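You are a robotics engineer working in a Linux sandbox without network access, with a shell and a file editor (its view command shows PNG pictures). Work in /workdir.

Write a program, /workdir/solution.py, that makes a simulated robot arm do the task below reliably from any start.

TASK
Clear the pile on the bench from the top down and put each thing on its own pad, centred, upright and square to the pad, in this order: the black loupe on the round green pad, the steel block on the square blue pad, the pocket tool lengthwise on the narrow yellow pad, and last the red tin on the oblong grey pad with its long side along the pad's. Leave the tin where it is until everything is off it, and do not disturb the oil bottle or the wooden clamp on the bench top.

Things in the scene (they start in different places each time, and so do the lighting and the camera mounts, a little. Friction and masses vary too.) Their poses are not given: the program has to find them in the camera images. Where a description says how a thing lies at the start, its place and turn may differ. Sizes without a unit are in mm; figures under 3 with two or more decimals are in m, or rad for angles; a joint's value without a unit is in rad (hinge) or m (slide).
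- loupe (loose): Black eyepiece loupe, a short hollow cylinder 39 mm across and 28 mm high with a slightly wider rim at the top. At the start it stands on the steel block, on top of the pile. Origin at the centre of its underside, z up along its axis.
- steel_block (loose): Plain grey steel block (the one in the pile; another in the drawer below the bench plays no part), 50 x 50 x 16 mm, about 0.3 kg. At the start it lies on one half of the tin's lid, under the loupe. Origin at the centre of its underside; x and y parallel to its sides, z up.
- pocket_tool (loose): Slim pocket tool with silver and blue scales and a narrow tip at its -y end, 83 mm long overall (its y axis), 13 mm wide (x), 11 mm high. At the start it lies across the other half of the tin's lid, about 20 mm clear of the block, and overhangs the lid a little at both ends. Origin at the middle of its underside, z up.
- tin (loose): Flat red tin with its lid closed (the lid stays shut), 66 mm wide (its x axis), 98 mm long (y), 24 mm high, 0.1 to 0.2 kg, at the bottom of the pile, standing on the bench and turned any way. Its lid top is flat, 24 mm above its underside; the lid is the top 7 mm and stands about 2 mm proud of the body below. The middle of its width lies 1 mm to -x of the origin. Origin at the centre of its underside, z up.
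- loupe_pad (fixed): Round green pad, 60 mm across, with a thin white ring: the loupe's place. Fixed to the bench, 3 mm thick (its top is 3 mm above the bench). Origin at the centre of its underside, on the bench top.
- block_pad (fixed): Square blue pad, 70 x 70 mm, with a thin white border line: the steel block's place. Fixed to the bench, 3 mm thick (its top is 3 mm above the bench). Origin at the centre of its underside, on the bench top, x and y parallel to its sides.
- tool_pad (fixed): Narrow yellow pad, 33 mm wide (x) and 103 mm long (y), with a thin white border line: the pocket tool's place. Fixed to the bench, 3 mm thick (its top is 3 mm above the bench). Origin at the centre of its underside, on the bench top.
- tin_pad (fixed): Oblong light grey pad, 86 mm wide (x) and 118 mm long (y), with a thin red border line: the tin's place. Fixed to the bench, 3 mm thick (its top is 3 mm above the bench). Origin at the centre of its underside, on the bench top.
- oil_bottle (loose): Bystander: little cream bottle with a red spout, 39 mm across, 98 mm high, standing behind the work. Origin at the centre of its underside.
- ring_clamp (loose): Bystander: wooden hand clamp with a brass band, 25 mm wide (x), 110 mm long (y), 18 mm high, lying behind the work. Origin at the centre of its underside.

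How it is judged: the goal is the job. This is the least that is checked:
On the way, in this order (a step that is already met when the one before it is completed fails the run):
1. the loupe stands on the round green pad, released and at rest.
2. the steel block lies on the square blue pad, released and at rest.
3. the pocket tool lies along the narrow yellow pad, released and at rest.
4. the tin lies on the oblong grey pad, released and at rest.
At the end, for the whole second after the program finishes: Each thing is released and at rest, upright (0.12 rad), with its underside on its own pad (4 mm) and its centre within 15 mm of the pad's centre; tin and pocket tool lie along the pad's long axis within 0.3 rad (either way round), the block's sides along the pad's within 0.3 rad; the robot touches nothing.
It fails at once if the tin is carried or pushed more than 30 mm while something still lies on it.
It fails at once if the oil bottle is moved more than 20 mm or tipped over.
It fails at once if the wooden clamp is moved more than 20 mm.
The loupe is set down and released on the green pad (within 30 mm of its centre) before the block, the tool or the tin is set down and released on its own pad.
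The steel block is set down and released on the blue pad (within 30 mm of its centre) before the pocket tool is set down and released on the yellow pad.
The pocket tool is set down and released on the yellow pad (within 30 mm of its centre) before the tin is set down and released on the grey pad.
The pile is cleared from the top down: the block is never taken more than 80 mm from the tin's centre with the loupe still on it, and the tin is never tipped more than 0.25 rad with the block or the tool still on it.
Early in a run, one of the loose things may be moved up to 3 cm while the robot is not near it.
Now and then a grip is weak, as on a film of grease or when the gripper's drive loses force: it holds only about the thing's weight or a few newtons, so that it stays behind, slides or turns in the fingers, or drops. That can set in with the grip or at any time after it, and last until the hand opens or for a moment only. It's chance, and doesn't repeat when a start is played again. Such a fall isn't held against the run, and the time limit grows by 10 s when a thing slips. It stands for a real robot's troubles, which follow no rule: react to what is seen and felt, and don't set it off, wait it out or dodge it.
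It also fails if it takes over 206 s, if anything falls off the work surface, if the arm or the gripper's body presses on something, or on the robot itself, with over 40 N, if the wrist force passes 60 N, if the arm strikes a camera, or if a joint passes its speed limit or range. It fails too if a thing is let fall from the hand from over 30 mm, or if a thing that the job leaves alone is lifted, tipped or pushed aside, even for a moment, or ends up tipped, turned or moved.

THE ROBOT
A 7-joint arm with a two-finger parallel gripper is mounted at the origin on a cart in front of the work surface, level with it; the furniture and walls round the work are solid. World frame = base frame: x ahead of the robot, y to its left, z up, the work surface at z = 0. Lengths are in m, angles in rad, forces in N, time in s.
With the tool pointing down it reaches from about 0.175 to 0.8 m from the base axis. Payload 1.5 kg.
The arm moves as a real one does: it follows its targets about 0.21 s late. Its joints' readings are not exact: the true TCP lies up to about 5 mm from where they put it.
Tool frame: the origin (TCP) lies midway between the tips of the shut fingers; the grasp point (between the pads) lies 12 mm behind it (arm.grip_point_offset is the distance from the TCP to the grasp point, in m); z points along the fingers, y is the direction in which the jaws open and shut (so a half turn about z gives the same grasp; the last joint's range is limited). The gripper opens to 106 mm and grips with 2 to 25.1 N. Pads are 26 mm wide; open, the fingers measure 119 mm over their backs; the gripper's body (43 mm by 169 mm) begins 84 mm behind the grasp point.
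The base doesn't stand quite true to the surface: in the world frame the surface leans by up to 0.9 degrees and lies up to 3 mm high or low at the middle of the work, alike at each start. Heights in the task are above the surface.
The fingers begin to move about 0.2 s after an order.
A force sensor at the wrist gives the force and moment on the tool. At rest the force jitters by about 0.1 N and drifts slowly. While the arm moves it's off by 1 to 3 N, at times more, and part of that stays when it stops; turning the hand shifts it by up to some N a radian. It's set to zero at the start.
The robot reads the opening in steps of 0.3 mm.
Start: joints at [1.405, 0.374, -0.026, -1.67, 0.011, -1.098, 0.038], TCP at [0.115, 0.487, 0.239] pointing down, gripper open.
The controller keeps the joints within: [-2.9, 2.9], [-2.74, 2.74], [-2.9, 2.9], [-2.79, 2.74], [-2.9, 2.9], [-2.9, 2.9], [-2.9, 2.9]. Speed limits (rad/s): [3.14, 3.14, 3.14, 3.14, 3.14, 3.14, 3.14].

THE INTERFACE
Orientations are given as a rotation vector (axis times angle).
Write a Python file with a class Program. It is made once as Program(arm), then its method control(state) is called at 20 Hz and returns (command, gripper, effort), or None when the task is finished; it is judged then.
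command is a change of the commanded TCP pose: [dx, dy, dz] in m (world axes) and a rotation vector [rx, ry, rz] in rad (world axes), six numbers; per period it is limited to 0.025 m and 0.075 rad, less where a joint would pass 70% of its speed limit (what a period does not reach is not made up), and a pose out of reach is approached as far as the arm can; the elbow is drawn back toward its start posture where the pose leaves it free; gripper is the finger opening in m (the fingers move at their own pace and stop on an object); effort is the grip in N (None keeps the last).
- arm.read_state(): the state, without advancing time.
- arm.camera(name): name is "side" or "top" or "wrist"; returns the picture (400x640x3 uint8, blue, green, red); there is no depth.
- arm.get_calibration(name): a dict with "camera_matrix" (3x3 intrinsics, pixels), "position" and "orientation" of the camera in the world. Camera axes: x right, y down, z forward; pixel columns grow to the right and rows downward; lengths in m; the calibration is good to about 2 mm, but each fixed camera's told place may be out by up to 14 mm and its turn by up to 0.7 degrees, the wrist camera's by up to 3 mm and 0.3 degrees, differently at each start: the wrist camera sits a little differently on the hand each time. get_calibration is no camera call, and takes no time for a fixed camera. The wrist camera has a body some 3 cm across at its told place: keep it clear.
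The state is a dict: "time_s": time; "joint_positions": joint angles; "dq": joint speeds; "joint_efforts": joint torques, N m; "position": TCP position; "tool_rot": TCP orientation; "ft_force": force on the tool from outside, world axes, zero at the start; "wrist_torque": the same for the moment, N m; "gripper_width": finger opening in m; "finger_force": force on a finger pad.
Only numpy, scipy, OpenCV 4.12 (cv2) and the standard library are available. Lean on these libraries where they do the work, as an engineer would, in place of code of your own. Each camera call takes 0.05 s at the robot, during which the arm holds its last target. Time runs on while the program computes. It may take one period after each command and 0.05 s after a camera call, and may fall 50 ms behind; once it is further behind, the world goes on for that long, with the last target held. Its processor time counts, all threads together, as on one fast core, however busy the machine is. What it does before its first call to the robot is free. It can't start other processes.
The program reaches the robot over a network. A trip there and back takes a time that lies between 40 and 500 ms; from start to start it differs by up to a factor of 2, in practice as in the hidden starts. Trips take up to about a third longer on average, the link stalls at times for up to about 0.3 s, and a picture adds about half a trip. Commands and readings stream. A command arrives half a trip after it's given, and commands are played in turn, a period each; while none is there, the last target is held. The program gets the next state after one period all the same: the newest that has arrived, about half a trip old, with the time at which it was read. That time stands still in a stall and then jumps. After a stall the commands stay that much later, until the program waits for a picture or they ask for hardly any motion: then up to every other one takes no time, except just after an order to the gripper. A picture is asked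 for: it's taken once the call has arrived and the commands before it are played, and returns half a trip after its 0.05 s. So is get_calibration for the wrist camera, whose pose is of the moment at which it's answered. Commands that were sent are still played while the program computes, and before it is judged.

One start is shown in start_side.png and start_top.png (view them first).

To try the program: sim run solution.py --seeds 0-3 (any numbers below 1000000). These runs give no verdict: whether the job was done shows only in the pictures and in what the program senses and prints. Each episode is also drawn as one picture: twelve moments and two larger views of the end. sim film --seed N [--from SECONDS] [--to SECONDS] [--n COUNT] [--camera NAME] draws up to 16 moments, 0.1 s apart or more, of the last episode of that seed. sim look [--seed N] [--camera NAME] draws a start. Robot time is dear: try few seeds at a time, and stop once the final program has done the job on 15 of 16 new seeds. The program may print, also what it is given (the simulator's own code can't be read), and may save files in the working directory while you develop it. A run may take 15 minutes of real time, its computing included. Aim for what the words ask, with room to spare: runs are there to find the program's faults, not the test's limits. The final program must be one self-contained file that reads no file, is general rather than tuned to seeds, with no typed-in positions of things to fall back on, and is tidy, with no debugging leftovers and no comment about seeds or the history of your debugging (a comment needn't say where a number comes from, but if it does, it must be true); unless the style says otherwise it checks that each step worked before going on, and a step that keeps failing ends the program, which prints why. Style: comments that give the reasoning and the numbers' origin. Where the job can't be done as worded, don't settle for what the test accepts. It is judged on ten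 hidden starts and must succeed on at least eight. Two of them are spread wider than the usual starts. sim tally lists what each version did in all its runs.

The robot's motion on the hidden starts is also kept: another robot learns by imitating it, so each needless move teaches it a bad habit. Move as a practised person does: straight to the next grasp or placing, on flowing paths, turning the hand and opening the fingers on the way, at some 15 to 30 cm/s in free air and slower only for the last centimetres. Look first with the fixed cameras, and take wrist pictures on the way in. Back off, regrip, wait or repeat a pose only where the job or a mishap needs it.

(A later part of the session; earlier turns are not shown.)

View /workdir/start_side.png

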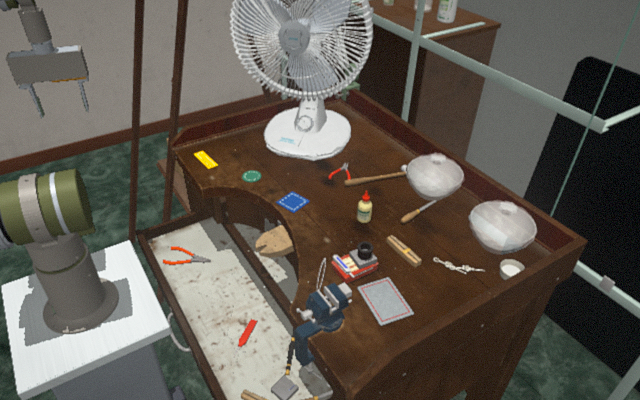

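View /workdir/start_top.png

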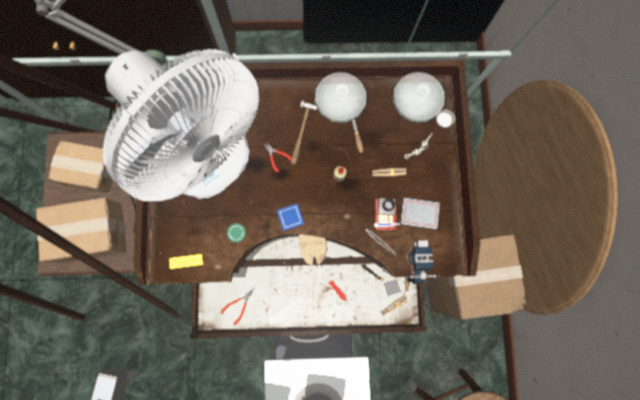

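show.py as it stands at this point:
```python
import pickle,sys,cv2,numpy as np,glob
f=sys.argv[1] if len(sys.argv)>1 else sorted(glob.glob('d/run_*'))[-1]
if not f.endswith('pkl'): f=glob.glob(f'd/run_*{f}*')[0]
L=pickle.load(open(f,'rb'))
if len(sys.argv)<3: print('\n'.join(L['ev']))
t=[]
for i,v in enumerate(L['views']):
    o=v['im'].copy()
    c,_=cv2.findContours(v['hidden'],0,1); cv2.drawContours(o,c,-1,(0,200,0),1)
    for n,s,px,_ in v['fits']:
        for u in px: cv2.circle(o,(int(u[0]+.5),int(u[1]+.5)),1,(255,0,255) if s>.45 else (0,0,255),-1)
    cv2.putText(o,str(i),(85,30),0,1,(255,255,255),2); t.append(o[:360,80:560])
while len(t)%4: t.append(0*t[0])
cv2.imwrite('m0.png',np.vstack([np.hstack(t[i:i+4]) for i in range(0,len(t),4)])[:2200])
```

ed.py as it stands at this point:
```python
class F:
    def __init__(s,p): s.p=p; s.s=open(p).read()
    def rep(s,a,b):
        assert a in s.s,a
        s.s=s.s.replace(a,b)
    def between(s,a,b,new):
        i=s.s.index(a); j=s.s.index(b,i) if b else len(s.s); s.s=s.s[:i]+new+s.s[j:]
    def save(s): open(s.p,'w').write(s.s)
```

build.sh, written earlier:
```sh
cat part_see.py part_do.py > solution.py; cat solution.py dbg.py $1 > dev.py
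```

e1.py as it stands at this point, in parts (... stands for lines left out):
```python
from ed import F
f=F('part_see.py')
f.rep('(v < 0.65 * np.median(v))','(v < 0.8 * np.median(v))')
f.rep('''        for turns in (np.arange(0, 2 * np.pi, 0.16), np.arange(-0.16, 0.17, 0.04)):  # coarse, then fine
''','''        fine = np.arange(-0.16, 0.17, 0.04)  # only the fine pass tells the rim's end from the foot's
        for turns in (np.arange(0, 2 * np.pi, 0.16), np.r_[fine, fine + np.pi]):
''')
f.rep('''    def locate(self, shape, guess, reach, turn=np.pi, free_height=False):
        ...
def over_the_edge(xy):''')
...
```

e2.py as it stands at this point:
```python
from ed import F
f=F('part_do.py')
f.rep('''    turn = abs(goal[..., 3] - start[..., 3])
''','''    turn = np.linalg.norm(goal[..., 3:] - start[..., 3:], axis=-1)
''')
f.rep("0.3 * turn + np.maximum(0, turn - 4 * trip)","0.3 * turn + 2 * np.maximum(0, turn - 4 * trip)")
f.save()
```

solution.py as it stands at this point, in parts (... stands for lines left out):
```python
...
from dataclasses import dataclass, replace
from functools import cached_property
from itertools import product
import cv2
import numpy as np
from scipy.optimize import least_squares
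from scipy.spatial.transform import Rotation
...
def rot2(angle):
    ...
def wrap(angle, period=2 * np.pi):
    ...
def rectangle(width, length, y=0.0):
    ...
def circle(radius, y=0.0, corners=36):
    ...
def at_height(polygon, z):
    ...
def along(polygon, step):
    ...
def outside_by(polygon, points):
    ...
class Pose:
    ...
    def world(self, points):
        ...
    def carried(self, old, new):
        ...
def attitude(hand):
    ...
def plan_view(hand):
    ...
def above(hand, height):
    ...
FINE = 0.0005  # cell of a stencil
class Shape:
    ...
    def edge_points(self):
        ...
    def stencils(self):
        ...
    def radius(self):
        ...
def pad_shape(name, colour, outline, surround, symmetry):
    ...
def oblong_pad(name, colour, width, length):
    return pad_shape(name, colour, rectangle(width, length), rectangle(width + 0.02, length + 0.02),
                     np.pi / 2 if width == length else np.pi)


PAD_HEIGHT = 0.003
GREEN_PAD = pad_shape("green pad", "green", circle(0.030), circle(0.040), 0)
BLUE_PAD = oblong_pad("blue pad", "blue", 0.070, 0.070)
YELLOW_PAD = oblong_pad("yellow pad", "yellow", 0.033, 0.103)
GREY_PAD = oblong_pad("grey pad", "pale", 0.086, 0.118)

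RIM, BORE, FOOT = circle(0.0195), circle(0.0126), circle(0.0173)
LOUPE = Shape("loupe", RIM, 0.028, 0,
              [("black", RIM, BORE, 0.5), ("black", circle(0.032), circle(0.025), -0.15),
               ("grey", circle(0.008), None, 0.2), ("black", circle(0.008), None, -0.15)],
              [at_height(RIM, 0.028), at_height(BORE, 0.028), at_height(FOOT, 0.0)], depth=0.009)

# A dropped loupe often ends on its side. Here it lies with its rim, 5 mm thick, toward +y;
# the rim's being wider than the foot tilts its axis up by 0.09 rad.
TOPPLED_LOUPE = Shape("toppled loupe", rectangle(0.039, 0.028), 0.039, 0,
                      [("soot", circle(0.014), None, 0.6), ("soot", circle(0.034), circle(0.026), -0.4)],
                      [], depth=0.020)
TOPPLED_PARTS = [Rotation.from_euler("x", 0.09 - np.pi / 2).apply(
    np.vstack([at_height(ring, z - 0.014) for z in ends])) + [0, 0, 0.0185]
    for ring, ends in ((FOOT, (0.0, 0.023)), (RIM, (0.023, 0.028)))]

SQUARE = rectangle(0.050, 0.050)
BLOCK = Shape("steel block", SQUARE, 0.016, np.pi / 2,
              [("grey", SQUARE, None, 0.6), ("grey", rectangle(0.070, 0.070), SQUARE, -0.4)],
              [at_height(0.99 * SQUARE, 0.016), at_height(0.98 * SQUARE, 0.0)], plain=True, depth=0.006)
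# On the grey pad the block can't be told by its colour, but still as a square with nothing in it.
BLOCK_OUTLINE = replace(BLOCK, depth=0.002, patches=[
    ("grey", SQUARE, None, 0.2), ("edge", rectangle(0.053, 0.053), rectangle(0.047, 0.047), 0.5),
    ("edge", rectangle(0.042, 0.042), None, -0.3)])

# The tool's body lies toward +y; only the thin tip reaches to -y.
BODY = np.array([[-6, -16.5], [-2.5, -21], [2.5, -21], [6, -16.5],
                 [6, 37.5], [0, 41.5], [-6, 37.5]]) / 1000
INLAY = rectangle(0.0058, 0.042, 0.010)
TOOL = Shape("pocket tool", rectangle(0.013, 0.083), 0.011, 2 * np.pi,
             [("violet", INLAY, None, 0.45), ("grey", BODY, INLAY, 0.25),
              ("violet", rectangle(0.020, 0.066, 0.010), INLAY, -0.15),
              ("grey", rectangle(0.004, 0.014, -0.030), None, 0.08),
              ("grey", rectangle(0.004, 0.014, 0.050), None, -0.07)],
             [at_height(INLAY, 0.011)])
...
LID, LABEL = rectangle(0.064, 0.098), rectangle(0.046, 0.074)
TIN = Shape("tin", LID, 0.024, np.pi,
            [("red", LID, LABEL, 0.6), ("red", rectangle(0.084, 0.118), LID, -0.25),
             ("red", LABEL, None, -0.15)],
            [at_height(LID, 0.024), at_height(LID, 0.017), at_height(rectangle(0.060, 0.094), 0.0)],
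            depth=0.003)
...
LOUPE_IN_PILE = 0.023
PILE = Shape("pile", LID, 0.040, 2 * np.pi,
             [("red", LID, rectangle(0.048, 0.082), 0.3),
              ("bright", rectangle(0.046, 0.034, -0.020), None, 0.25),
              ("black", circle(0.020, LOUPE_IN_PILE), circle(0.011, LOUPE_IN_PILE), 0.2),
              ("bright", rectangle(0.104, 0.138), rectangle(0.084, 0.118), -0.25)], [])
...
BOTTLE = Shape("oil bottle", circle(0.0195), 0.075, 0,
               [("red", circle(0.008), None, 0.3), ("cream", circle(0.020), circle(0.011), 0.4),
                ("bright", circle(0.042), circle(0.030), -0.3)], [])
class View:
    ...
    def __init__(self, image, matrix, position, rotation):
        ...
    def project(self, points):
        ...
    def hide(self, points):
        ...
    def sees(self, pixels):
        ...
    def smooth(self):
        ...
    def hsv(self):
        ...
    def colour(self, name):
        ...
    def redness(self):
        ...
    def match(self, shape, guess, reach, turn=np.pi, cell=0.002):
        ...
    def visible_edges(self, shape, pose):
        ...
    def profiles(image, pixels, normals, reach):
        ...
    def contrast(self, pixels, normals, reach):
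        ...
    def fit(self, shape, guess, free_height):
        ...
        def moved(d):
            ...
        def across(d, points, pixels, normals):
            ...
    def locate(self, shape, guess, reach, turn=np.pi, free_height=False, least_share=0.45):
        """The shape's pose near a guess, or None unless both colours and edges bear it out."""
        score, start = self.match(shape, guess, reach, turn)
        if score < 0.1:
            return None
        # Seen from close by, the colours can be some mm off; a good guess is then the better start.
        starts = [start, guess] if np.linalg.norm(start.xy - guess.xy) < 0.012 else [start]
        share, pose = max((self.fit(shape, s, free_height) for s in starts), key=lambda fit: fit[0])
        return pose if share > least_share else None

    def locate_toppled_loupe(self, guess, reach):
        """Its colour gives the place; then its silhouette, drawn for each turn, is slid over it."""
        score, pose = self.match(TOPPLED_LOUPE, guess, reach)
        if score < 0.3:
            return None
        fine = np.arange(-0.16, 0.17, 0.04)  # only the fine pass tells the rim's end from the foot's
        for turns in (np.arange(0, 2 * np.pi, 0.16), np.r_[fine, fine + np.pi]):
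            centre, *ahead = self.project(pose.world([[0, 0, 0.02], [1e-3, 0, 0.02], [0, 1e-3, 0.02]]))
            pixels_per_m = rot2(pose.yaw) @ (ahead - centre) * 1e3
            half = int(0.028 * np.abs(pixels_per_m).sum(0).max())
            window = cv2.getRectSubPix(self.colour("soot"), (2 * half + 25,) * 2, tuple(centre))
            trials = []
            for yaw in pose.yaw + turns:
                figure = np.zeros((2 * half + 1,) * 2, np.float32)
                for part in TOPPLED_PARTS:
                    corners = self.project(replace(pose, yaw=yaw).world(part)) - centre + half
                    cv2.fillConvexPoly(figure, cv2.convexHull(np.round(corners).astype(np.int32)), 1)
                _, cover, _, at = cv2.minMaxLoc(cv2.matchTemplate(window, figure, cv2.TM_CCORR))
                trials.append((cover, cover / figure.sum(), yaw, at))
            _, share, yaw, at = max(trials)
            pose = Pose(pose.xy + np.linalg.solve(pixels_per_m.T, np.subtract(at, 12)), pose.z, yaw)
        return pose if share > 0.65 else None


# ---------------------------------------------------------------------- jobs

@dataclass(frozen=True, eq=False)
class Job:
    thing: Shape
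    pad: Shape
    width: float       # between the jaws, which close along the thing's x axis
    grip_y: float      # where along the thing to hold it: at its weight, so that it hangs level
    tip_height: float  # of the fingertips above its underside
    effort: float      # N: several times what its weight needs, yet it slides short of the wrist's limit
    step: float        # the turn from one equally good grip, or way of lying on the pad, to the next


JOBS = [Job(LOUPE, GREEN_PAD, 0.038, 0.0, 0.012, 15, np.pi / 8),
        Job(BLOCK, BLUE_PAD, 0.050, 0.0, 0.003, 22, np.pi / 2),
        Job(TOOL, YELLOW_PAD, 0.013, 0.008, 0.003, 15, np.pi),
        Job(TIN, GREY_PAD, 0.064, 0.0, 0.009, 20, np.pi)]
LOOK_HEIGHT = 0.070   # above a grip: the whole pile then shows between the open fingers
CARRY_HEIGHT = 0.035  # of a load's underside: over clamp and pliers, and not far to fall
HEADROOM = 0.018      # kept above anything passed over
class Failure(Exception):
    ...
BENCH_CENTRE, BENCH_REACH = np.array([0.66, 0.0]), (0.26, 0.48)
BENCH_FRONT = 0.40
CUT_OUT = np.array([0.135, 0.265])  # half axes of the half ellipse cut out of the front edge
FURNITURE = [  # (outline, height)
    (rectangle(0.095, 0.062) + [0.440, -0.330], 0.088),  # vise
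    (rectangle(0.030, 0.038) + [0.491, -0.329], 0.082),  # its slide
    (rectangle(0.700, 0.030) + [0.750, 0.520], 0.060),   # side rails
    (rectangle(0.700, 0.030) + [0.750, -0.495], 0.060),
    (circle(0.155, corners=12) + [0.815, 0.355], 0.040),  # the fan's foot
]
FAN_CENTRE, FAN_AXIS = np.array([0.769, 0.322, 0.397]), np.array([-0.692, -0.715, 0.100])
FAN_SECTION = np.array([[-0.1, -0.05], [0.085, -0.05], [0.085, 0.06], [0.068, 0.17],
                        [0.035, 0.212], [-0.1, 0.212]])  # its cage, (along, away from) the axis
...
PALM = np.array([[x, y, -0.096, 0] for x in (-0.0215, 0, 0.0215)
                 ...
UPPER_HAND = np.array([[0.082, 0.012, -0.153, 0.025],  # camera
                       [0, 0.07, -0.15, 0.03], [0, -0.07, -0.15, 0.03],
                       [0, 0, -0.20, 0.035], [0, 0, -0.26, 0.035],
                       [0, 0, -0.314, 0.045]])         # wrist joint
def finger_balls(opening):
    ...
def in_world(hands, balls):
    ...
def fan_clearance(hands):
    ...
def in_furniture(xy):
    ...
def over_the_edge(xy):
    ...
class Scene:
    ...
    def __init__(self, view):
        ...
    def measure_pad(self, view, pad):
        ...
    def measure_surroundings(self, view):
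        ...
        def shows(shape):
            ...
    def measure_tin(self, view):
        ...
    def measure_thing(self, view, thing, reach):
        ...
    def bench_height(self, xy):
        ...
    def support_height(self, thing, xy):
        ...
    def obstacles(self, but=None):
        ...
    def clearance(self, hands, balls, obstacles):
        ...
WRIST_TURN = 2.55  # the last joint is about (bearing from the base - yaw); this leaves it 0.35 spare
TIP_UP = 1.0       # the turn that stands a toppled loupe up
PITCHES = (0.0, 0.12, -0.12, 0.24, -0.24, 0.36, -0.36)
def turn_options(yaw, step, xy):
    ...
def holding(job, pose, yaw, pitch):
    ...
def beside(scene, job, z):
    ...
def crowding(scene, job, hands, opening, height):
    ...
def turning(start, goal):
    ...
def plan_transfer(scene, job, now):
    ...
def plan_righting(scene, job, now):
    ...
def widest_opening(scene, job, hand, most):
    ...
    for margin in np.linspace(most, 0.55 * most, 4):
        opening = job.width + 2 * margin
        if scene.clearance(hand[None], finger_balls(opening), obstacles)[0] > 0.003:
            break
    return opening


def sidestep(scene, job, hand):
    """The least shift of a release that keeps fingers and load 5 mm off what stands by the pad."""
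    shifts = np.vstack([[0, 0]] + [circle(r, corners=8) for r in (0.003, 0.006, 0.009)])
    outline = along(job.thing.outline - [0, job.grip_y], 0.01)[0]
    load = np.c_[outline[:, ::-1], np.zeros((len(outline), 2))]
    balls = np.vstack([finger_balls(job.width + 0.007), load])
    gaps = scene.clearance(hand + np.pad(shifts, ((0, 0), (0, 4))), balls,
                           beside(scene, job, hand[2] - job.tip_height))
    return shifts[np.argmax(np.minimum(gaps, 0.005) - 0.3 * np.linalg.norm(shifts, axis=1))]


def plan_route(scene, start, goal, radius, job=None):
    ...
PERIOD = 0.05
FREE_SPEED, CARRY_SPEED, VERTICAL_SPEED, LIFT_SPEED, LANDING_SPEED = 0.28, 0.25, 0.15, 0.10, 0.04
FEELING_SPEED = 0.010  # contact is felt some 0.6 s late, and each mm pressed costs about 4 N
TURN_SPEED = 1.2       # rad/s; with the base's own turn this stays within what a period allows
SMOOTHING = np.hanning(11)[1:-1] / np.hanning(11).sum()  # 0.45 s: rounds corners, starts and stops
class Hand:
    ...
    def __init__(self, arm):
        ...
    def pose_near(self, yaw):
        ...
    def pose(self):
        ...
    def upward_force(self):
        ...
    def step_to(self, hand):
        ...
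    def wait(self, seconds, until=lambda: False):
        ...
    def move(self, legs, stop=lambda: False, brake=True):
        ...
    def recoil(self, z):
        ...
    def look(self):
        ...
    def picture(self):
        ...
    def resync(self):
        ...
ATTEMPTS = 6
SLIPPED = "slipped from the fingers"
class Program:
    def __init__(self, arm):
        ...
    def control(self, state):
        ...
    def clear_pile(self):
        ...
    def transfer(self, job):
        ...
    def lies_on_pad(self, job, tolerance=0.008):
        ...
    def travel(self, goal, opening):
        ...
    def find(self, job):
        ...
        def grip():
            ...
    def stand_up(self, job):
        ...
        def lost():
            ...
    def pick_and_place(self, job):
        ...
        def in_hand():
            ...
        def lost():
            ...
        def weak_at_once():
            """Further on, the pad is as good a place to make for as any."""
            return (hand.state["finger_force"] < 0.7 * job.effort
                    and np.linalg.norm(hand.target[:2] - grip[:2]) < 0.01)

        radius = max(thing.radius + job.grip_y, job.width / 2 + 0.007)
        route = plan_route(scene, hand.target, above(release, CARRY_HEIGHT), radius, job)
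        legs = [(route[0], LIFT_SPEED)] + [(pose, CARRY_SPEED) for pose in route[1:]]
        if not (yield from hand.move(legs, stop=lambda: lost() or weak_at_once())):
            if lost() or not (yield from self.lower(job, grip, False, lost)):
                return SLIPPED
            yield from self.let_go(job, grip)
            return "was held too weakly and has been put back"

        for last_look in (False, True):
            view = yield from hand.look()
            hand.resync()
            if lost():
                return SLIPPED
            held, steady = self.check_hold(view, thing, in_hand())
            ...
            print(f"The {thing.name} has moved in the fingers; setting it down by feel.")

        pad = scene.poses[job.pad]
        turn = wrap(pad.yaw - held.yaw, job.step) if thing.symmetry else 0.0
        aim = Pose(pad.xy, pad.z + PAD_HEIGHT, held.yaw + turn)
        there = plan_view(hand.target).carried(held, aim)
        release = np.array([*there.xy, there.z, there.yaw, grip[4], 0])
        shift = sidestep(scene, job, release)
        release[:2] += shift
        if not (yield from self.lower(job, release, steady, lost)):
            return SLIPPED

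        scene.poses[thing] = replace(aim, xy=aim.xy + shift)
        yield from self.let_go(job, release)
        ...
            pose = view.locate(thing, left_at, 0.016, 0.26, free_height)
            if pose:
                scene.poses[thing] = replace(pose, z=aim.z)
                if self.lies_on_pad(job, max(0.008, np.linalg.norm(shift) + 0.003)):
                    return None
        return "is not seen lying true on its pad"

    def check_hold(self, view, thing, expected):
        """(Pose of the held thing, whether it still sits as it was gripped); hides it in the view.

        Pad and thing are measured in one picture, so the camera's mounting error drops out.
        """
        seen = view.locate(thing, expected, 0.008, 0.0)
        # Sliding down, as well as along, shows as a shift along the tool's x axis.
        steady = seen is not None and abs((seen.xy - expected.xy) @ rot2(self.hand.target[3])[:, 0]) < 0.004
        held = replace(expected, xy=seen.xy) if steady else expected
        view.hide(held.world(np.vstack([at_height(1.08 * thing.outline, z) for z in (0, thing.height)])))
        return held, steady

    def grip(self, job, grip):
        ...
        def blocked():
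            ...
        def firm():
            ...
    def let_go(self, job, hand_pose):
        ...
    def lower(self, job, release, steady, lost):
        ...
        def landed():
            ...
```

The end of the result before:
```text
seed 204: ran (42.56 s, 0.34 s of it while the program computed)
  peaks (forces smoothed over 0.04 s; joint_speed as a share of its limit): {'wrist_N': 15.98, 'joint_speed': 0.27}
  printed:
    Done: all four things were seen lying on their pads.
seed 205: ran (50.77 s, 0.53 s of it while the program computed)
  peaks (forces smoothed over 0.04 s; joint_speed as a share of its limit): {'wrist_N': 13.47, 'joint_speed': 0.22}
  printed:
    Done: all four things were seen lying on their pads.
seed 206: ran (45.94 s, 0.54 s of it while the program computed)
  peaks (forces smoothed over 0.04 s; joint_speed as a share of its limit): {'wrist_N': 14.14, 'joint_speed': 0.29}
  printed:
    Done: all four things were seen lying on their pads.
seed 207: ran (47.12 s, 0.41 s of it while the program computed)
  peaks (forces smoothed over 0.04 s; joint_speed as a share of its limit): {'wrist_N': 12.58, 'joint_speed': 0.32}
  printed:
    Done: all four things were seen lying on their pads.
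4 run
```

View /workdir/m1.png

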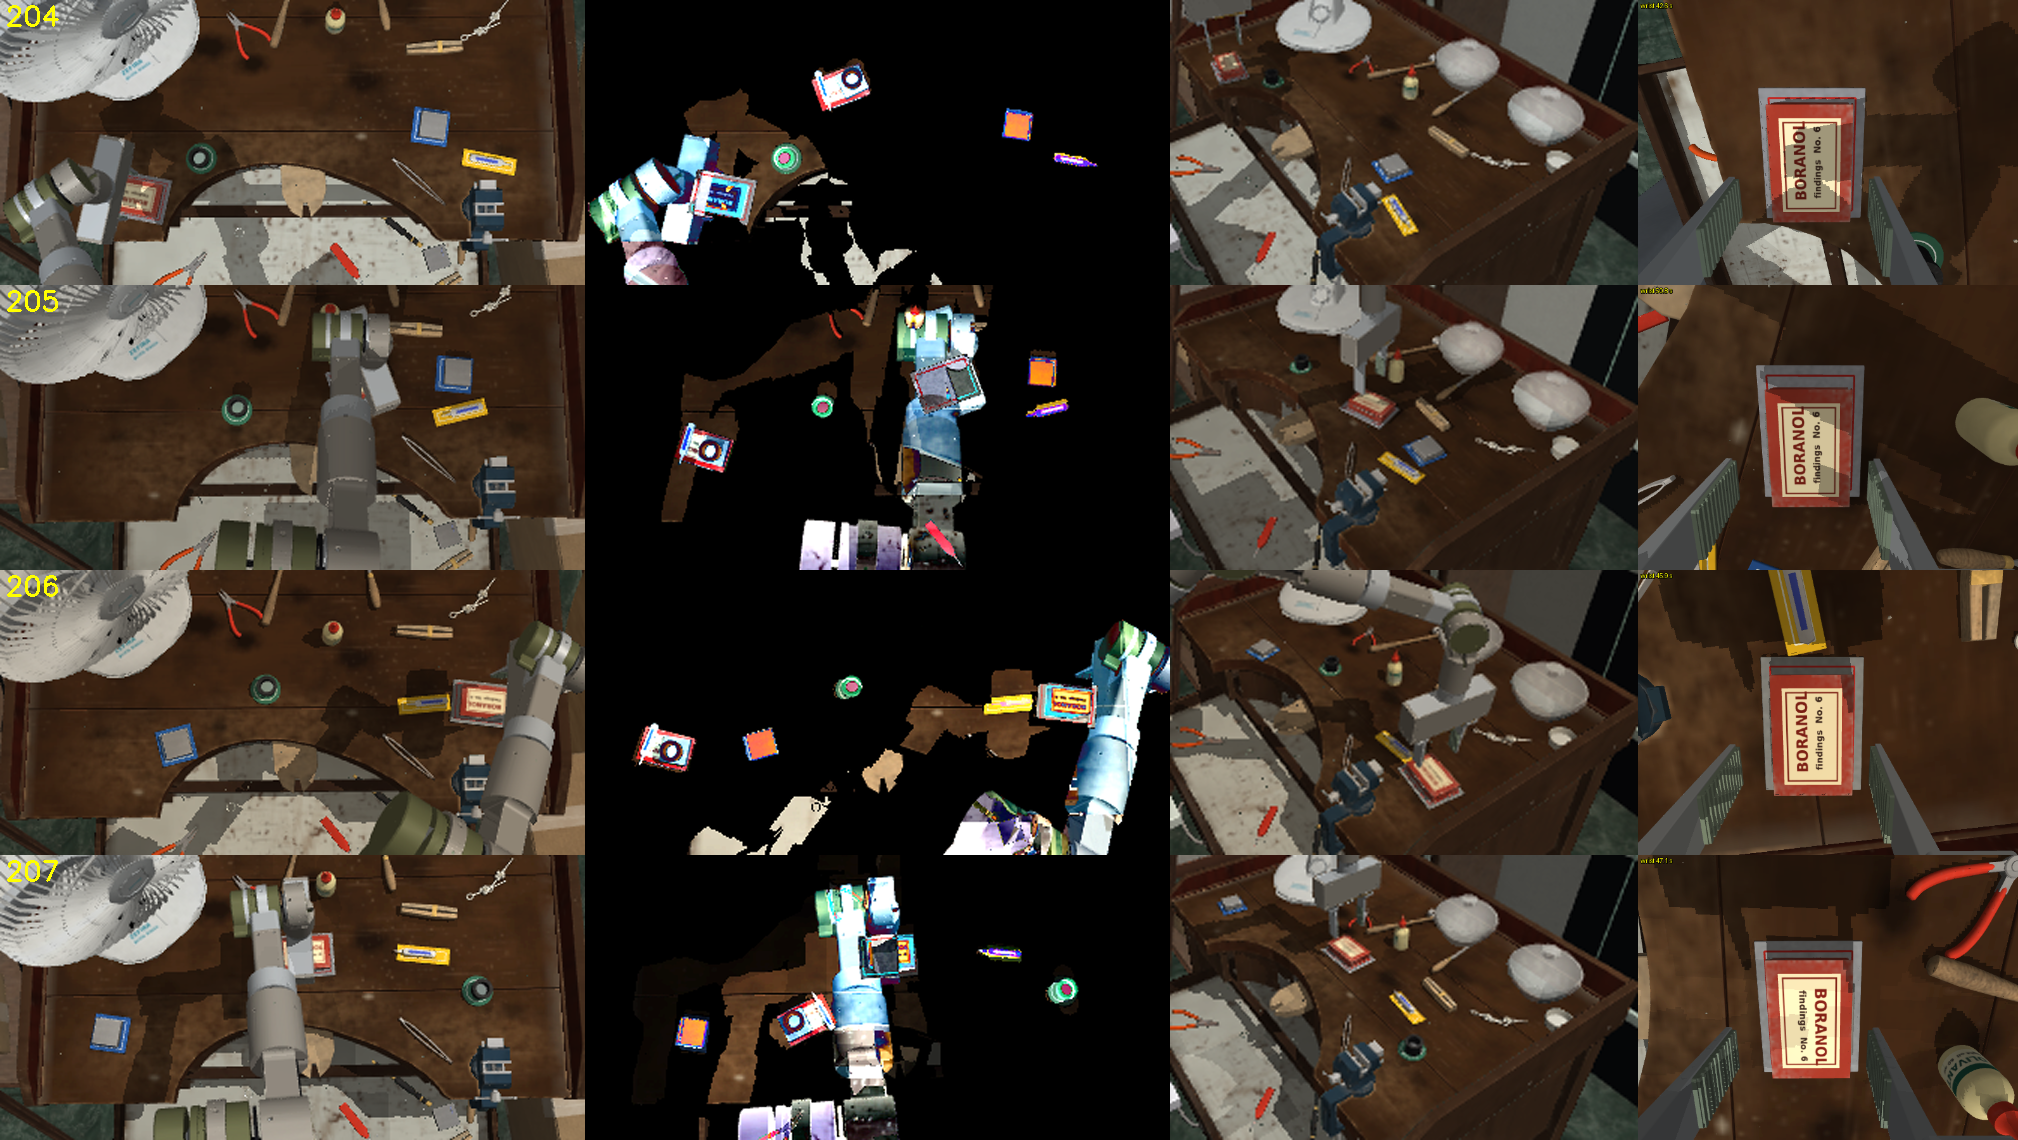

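```bash
cd /workdir && sim film --seed 207 --camera wrist --from 26 --to 38 --n 16; python3 -c "
import cv2,glob
f=cv2.imread(glob.glob('pics/film_*_207.png')[0]); cv2.imwrite('m1.png',cv2.resize(f[860:930,940:1040],None,fx=9,fy=9,interpolation=cv2.INTER_CUBIC))"; cp $(ls -t pics/part_*207.png | head -1) m0.png
```

View /workdir/m1.png

View /workdir/m0.png

```text
picture: /workdir/pics/part_10_207.png
```

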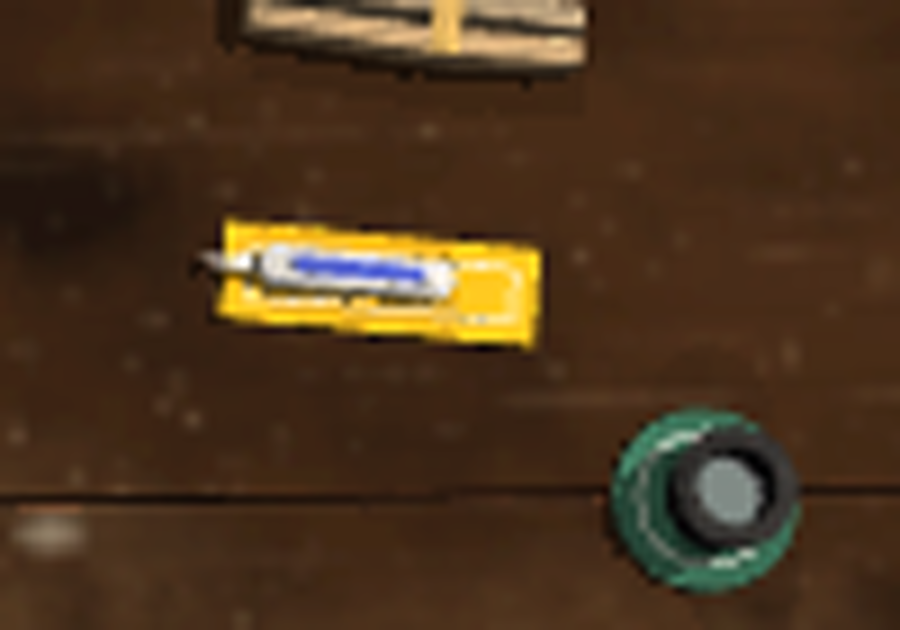

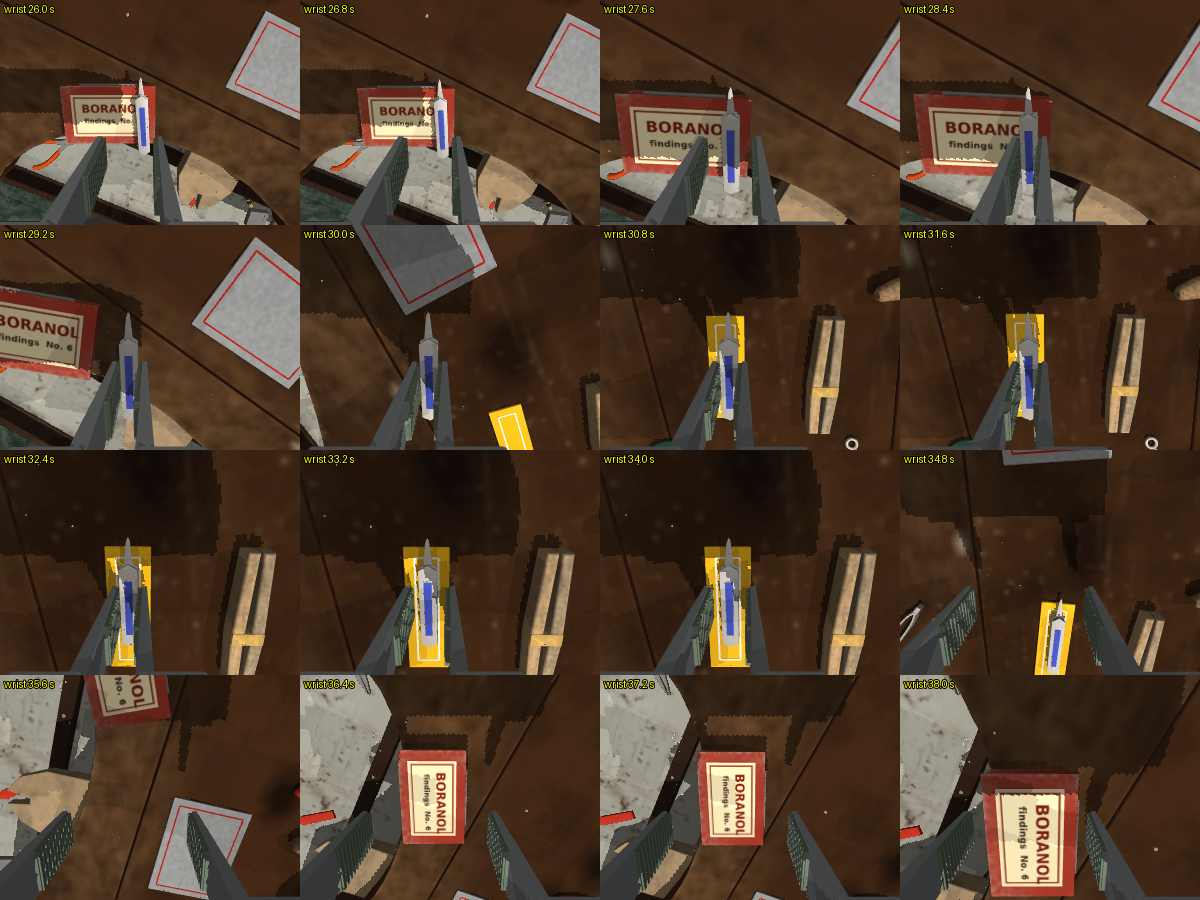

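```bash
cd /workdir && sim run dev.py --seeds 207 2>&1 | cut -c1-200 | grep -v drawn; python3 show.py | cut -c1-160 | grep -E "yellow|tool|PICT|pad"; cat z.py
```

```text
seed 207: ran (45.71 s, 0.55 s of it while the program computed)
  peaks (forces smoothed over 0.04 s; joint_speed as a share of its limit): {'wrist_N': 12.71, 'joint_speed': 0.32}
  printed:
    Done: all four things were seen lying on their pads.
    /workdir/d/run_1799224572.877_5320.pkl
1 run
0.00   match green pad 0.89 (0.6600,0.0000,0.0000,0.000) -> (0.5880,-0.3270,0.0000,0.000) 28ms
0.00   match blue pad 0.89 (0.6600,0.0000,0.0000,0.000) -> (0.5130,0.3870,0.0000,-0.112) 60ms
0.00   match yellow pad 0.60 (0.6600,0.0000,0.0000,0.000) -> (0.6660,-0.2250,0.0000,-0.121) 75ms
0.00   match grey pad 0.80 (0.6600,0.0000,0.0000,0.000) -> (0.6600,0.0090,0.0000,0.000) 68ms
3.43 PICTURE 0 4.15 target-pose [-0.0011 -0.0038 -0.0053 -0.0006  0.0124  0.0009] w 0.0601 F [ 0.  0. -0.] ff 0.0
9.17 PICTURE 1 9.8417 target-pose [-0.001  -0.0006 -0.0006 -0.0001  0.0019  0.0002] w 0.0379 F [-0.   0.1 -0.6] ff 15.0
9.17   match green pad 0.63 (0.5880,-0.3270,0.0000,0.000) -> (0.6020,-0.3170,0.0000,0.000) 8ms
9.17   fit green pad 1.00 (0.6018,-0.3169,-0.0023,0.005) 12ms
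9.17   fit green pad 1.00 (0.6019,-0.3168,-0.0023,0.006) 12ms
11.65 PICTURE 2 12.3083 target-pose [-0.0002  0.0008  0.0006  0.0007  0.0003  0.0004] w 0.05 F [ 0.  -0.3  0.2] ff 0.0
15.03 PICTURE 3 15.7583 target-pose [ 0.0001  0.0019 -0.0001  0.0023 -0.0001  0.0004] w 0.0719 F [-0.2 -0.1 -0.1] ff 0.0
19.31 PICTURE 4 19.95 target-pose [ 0.0008 -0.0006  0.0005 -0.0021 -0.0009  0.0006] w 0.0497 F [-0.4 -0.3 -3. ] ff 22.0
19.31   match blue pad 0.35 (0.5269,0.3972,-0.0021,-0.112) -> (0.5289,0.3972,-0.0021,-0.112) 16ms
19.31   fit blue pad 1.00 (0.5287,0.3989,-0.0025,-0.160) 24ms
19.31   fit blue pad 1.00 (0.5287,0.3989,-0.0026,-0.160) 24ms
19.31   fit blue pad 1.00 (0.5288,0.3989,-0.0024,-0.161) 12ms
21.46 PICTURE 5 22.125 target-pose [-0.0009 -0.0003 -0.0001  0.0009  0.0014 -0.0009] w 0.0619 F [-0.3 -0.1  0.1] ff 0.0
21.46 plan_transfer pocket tool [0.556 0.15  0.028 0.453 0.    0.   ] [ 0.681 -0.207  0.004  1.45   0.     0.   ] fan [0.101 0.274] 8ms
23.90 PICTURE 6 24.625 target-pose [-0.0004 -0.0003 -0.0008  0.0012  0.0011 -0.0006] w 0.0349 F [-0.5 -0.1 -0.1] ff 0.0
23.90   match pocket tool 0.59 (0.5629,0.1493,0.0228,2.026) -> (0.5489,0.1393,0.0228,-1.116) 596ms
23.90   fit pocket tool 1.00 (0.5475,0.1379,0.0228,-1.067) 24ms
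23.90 plan_transfer pocket tool [0.555 0.142 0.026 0.504 0.    0.   ] [ 0.681 -0.207  0.004  1.45   0.     0.   ] fan [0.106 0.274] 16ms
23.90 plan_transfer pocket tool [0.555 0.142 0.026 0.504 0.    0.   ] [ 0.681 -0.207  0.004  1.45   0.     0.   ] fan [0.106 0.274] 16ms
29.07 PICTURE 7 29.7583 target-pose [-0.0001 -0.0003  0.0003  0.0001 -0.0001 -0.0003] w 0.0127 F [-0.2 -0.3 -1.2] ff 15.0
29.07   match pocket tool 0.22 (0.6800,-0.2141,0.0356,-0.122) -> (0.6760,-0.2141,0.0356,-0.122) 16ms
29.07   fit pocket tool 0.92 (0.6774,-0.2131,0.0356,-0.124) 20ms
29.07   fit pocket tool 0.76 (0.6831,-0.2145,0.0356,-0.120) 20ms
29.07   match yellow pad 0.31 (0.6799,-0.2148,-0.0023,-0.121) -> (0.6759,-0.2128,-0.0023,0.009) 24ms
29.07   fit yellow pad 1.00 (0.6711,-0.2143,-0.0018,-0.117) 20ms
29.07   fit yellow pad 0.50 (0.6777,-0.2152,-0.0023,-0.123) 16ms
29.07   fit yellow pad 0.98 (0.6710,-0.2144,-0.0021,-0.116) 8ms
31.43 PICTURE 8 32.1417 target-pose [-0.      0.0002  0.0005 -0.0005  0.0002 -0.0002] w 0.0249 F [ 0.  -0.4  0. ] ff 0.0
31.43   match pocket tool 0.43 (0.6710,-0.2144,0.0009,-0.116) -> (0.6710,-0.2164,0.0009,-0.116) 49ms
31.43   fit pocket tool 1.00 (0.6716,-0.2156,0.0009,-0.118) 19ms
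31.43   fit pocket tool 1.00 (0.6716,-0.2155,0.0009,-0.119) 20ms
34.46 PICTURE 9 35.3583 target-pose [-0.0002  0.0009 -0.      0.0005 -0.0002 -0.    ] w 0.0861 F [-0.  -0.  -0.4] ff 0.0
39.19 PICTURE 10 39.9167 target-pose [ 0.0002 -0.0013 -0.     -0.0018  0.0003  0.    ] w 0.0639 F [-0.3 -0.1 -2.2] ff 20.0
39.19   match grey pad 0.23 (0.6693,0.0197,-0.0021,0.000) -> (0.6753,0.0237,-0.0021,0.130) 24ms
39.19   fit grey pad 0.98 (0.6718,0.0200,-0.0025,0.042) 16ms
39.19   fit grey pad 0.98 (0.6718,0.0200,-0.0025,0.042) 16ms
39.19   fit grey pad 0.98 (0.6718,0.0200,-0.0023,0.042) 12ms
42.39 PICTURE 11 43.0333 target-pose [ 0.0003  0.0007  0.0012  0.001   0.0001 -0.001 ] w 0.0761 F [-0.3  0.1 -0.4] ff 0.0
import pickle,sys,cv2,numpy as np,glob
L=pickle.load(open(sorted(glob.glob(f'd/run_*{sys.argv[1]}*'))[-1],'rb'))
t=[]
for i in sys.argv[2:]:
    v=L['views'][int(i)];o=cv2.resize(v['im'][130:400,200:420],None,fx=3,fy=3,interpolation=cv2.INTER_CUBIC)
    for n,s,px,_ in v['fits']:
        for u in px: cv2.circle(o,(int((u[0]-200)*3+1.5),int((u[1]-130)*3+1.5)),1,(255,0,255),-1)
    t.append(o)
while len(t)%3: t.append(0*t[0])
cv2.imwrite('m1.png',np.vstack([np.hstack(t[i:i+3]) for i in range(0,len(t),3)]))
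```

```bash
cd /workdir && python3 z.py 5320 6 7 8
```

View /workdir/m1.png

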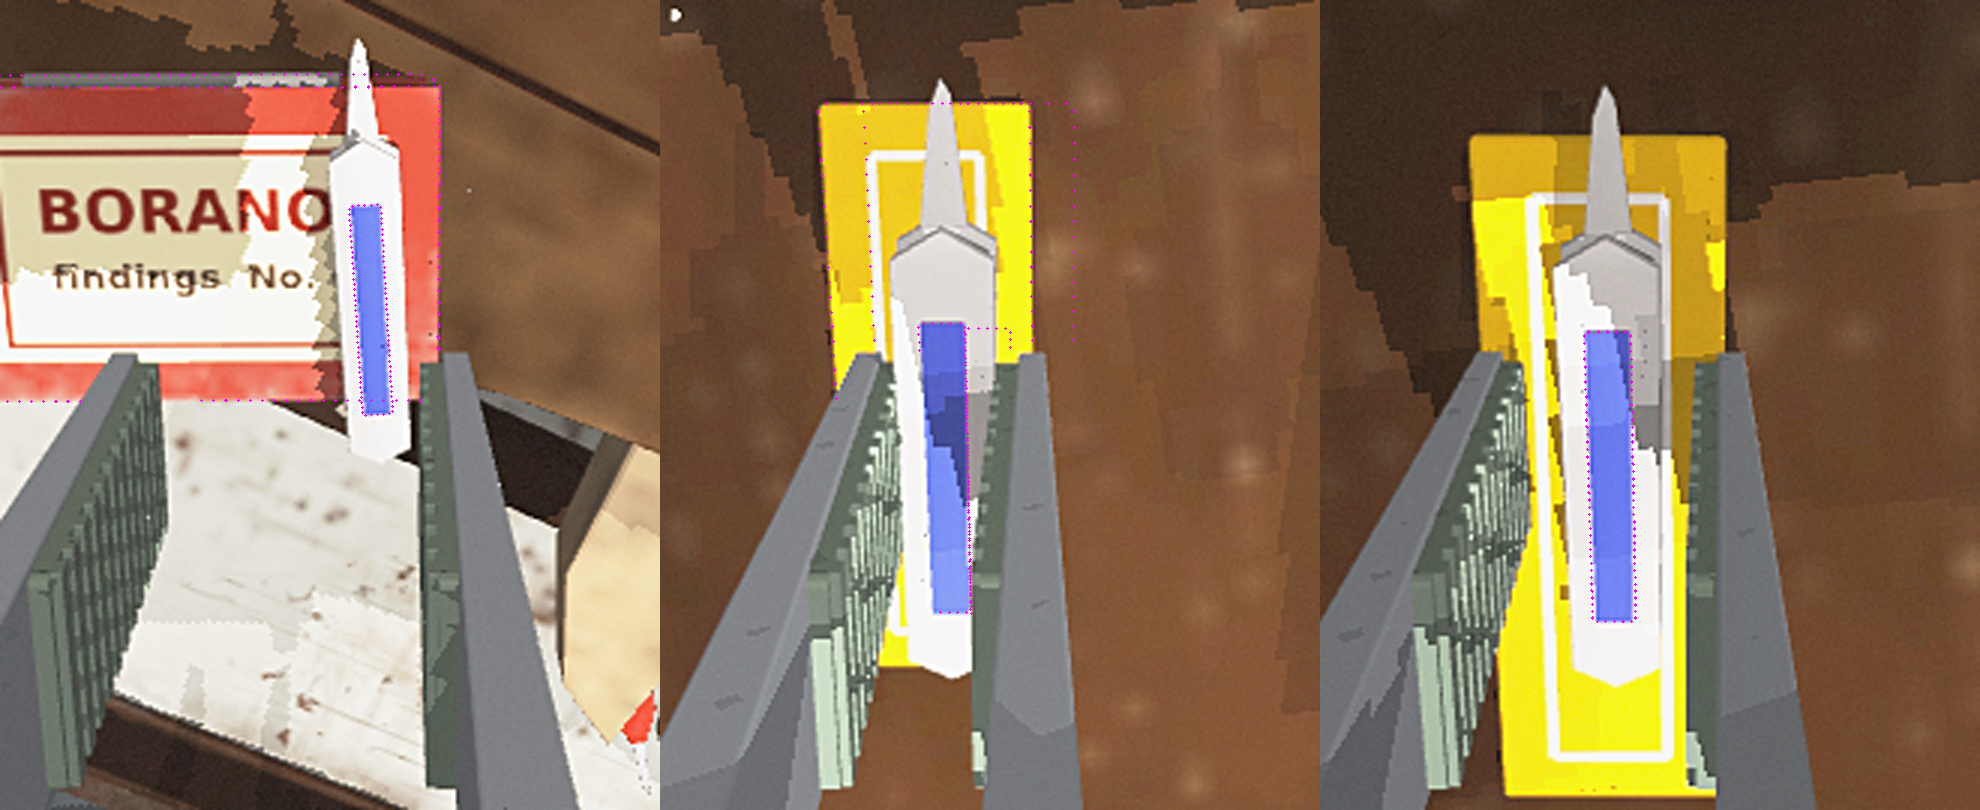

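```bash
cd /workdir && cp solution.py sol_v33.py && cat > e4.py <<'E'
from ed import F
f=F('part_see.py')
f.rep('''# The tool's body lies toward +y; only the thin tip reaches to -y.
''','''# The tool's body, with its blue inlay, is centred 10 mm toward +y; only the thin tip reaches to -y.
BODY_Y = 0.010
''')
f.rep("INLAY = rectangle(0.0058, 0.042, 0.010)","INLAY = rectangle(0.0058, 0.042, BODY_Y)")
f.rep("rectangle(0.020, 0.066, 0.010), INLAY","rectangle(0.020, 0.066, BODY_Y), INLAY")
f.rep('''        return pose if share > least_share else None
''','''        if share <= least_share:
            return None
        if shape is TOOL:  # but for its tip it looks the same either way round, yet 20 mm shifted
            reversed_pose = Pose(pose.world([0, 2 * BODY_Y]), pose.z, pose.yaw + np.pi)
            if self.tip_evidence(reversed_pose) > self.tip_evidence(pose) + 0.3:
                return reversed_pose
        return pose

    def tip_evidence(self, pose):
        """From +1 if a silver spike shows where the tool's tip would be to -1 if not; 0 if hidden."""
        x, y = np.meshgrid([0, -0.005, 0.005], np.linspace(-0.025, -0.035, 8))
        pixels = self.project(pose.world(np.dstack([x, y, np.full_like(x, 0.007)]))).astype(np.float32)
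        colours = cv2.remap(self.smooth, pixels, None, cv2.INTER_LINEAR).astype(int)
        stands_out = np.abs(colours[:, 1:] - colours[:, :1]).max(axis=2).min(axis=1) > 20
        silver = cv2.remap(self.colour("grey"), pixels, None, cv2.INTER_NEAREST)[:, 0] > 0
        return np.mean(np.where(stands_out & silver, 1, -1) * self.sees(pixels[:, 0]))
''')
f.save()
f=F('part_do.py')
f.rep("Job(TOOL, YELLOW_PAD, 0.013, 0.008,","Job(TOOL, YELLOW_PAD, 0.013, BODY_Y,")
f.rep("self.check_hold(view, thing, in_hand())","self.check_hold(view, job, in_hand())")
f.rep("def check_hold(self, view, thing, expected):","def check_hold(self, view, job, expected):")
f.rep('''        seen = view.locate(thing, expected, 0.008, 0.0)
        # Sliding down, as well as along, shows as a shift along the tool's x axis.
        steady = seen is not None and abs((seen.xy - expected.xy) @ rot2(self.hand.target[3])[:, 0]) < 0.004
        held = replace(expected, xy=seen.xy) if steady else expected
''','''        thing, held, steady = job.thing, expected, False
        seen = view.locate(thing, expected, 0.008, 0.0)
        if seen:
            # Sliding down, as well as along, shows as a shift along the tool's x axis.
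            shift = seen.world([0, job.grip_y]) - expected.world([0, job.grip_y])
            steady = abs(shift @ rot2(self.hand.target[3])[:, 0]) < 0.004
        if steady:  # the jaws set its turn, but only the picture says which way round it is
            held = replace(seen, yaw=seen.yaw - wrap(seen.yaw - expected.yaw, np.pi))
''')
f.rep('''def sidestep(scene, job, hand):
''','''def sidestep(scene, job, hand, aim):
''')
f.rep('''    outline = along(job.thing.outline - [0, job.grip_y], 0.01)[0]
    load = np.c_[outline[:, ::-1], np.zeros((len(outline), 2))]
''','''    outline = aim.world(at_height(along(job.thing.outline, 0.01)[0], job.tip_height))
    load = np.c_[attitude(hand).inv().apply(outline - hand[:3]), np.zeros(len(outline))]
''')
f.rep("sidestep(scene, job, release)","sidestep(scene, job, release, aim)")
f.save()
E
python3 e4.py; sh build.sh; cat > t_tip.py <<'E'
import pickle,glob,cv2,numpy as np
from solution import *
t=[];n=0
for f in sorted(glob.glob('d/run_*')):
    L=pickle.load(open(f,'rb'))
    for i,v in enumerate(L['views']):
        fs=[x for x in v.get('fits',[]) if x[0]=='pocket tool' and x[1]>.8 and len(x)>3]
        if not fs: continue
        p=Pose(*max(fs[::-1],key=lambda x:x[1])[3])
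        V=View(v['im'],v['K'],v['p'],v['R'])
        st=v['state']; tool=Rotation.from_rotvec(st['tool_rot']); half=st['gripper_width']/2
        for jaw in (-1,1): V.hide(st['position']+tool.apply(list(product((-0.015, 0.015), jaw * (half + np.array([-0.002, 0.009])), (0.002, -0.09)))))
        q=Pose(p.world([0,.02]),p.z,p.yaw+np.pi); a,b=V.tip_evidence(p),V.tip_evidence(q)
        x,y=np.meshgrid(np.linspace(-.016,.016,80),np.linspace(-.05,.07,300))
        o=cv2.remap(v['im'],V.project(p.world(np.dstack([x,y,0*x+.007]))).astype('f4'),None,1)
        o=np.vstack([o,np.zeros((50,80,3),'u1')])
        cv2.putText(o,f'{a:.1f} {b:.1f}',(0,318),0,.5,(0,0,255) if b>a-.3 else (0,255,0),1); cv2.putText(o,f'{f[-8:-4]}/{i}',(0,340),0,.5,(255,255,255),1); t.append(o)
while len(t)%20: t.append(0*t[0])
cv2.imwrite('m1.png',np.vstack([np.hstack(t[i:i+20]) for i in range(0,len(t),20)]))
E
python3 t_tip.py
```

View /workdir/m1.png

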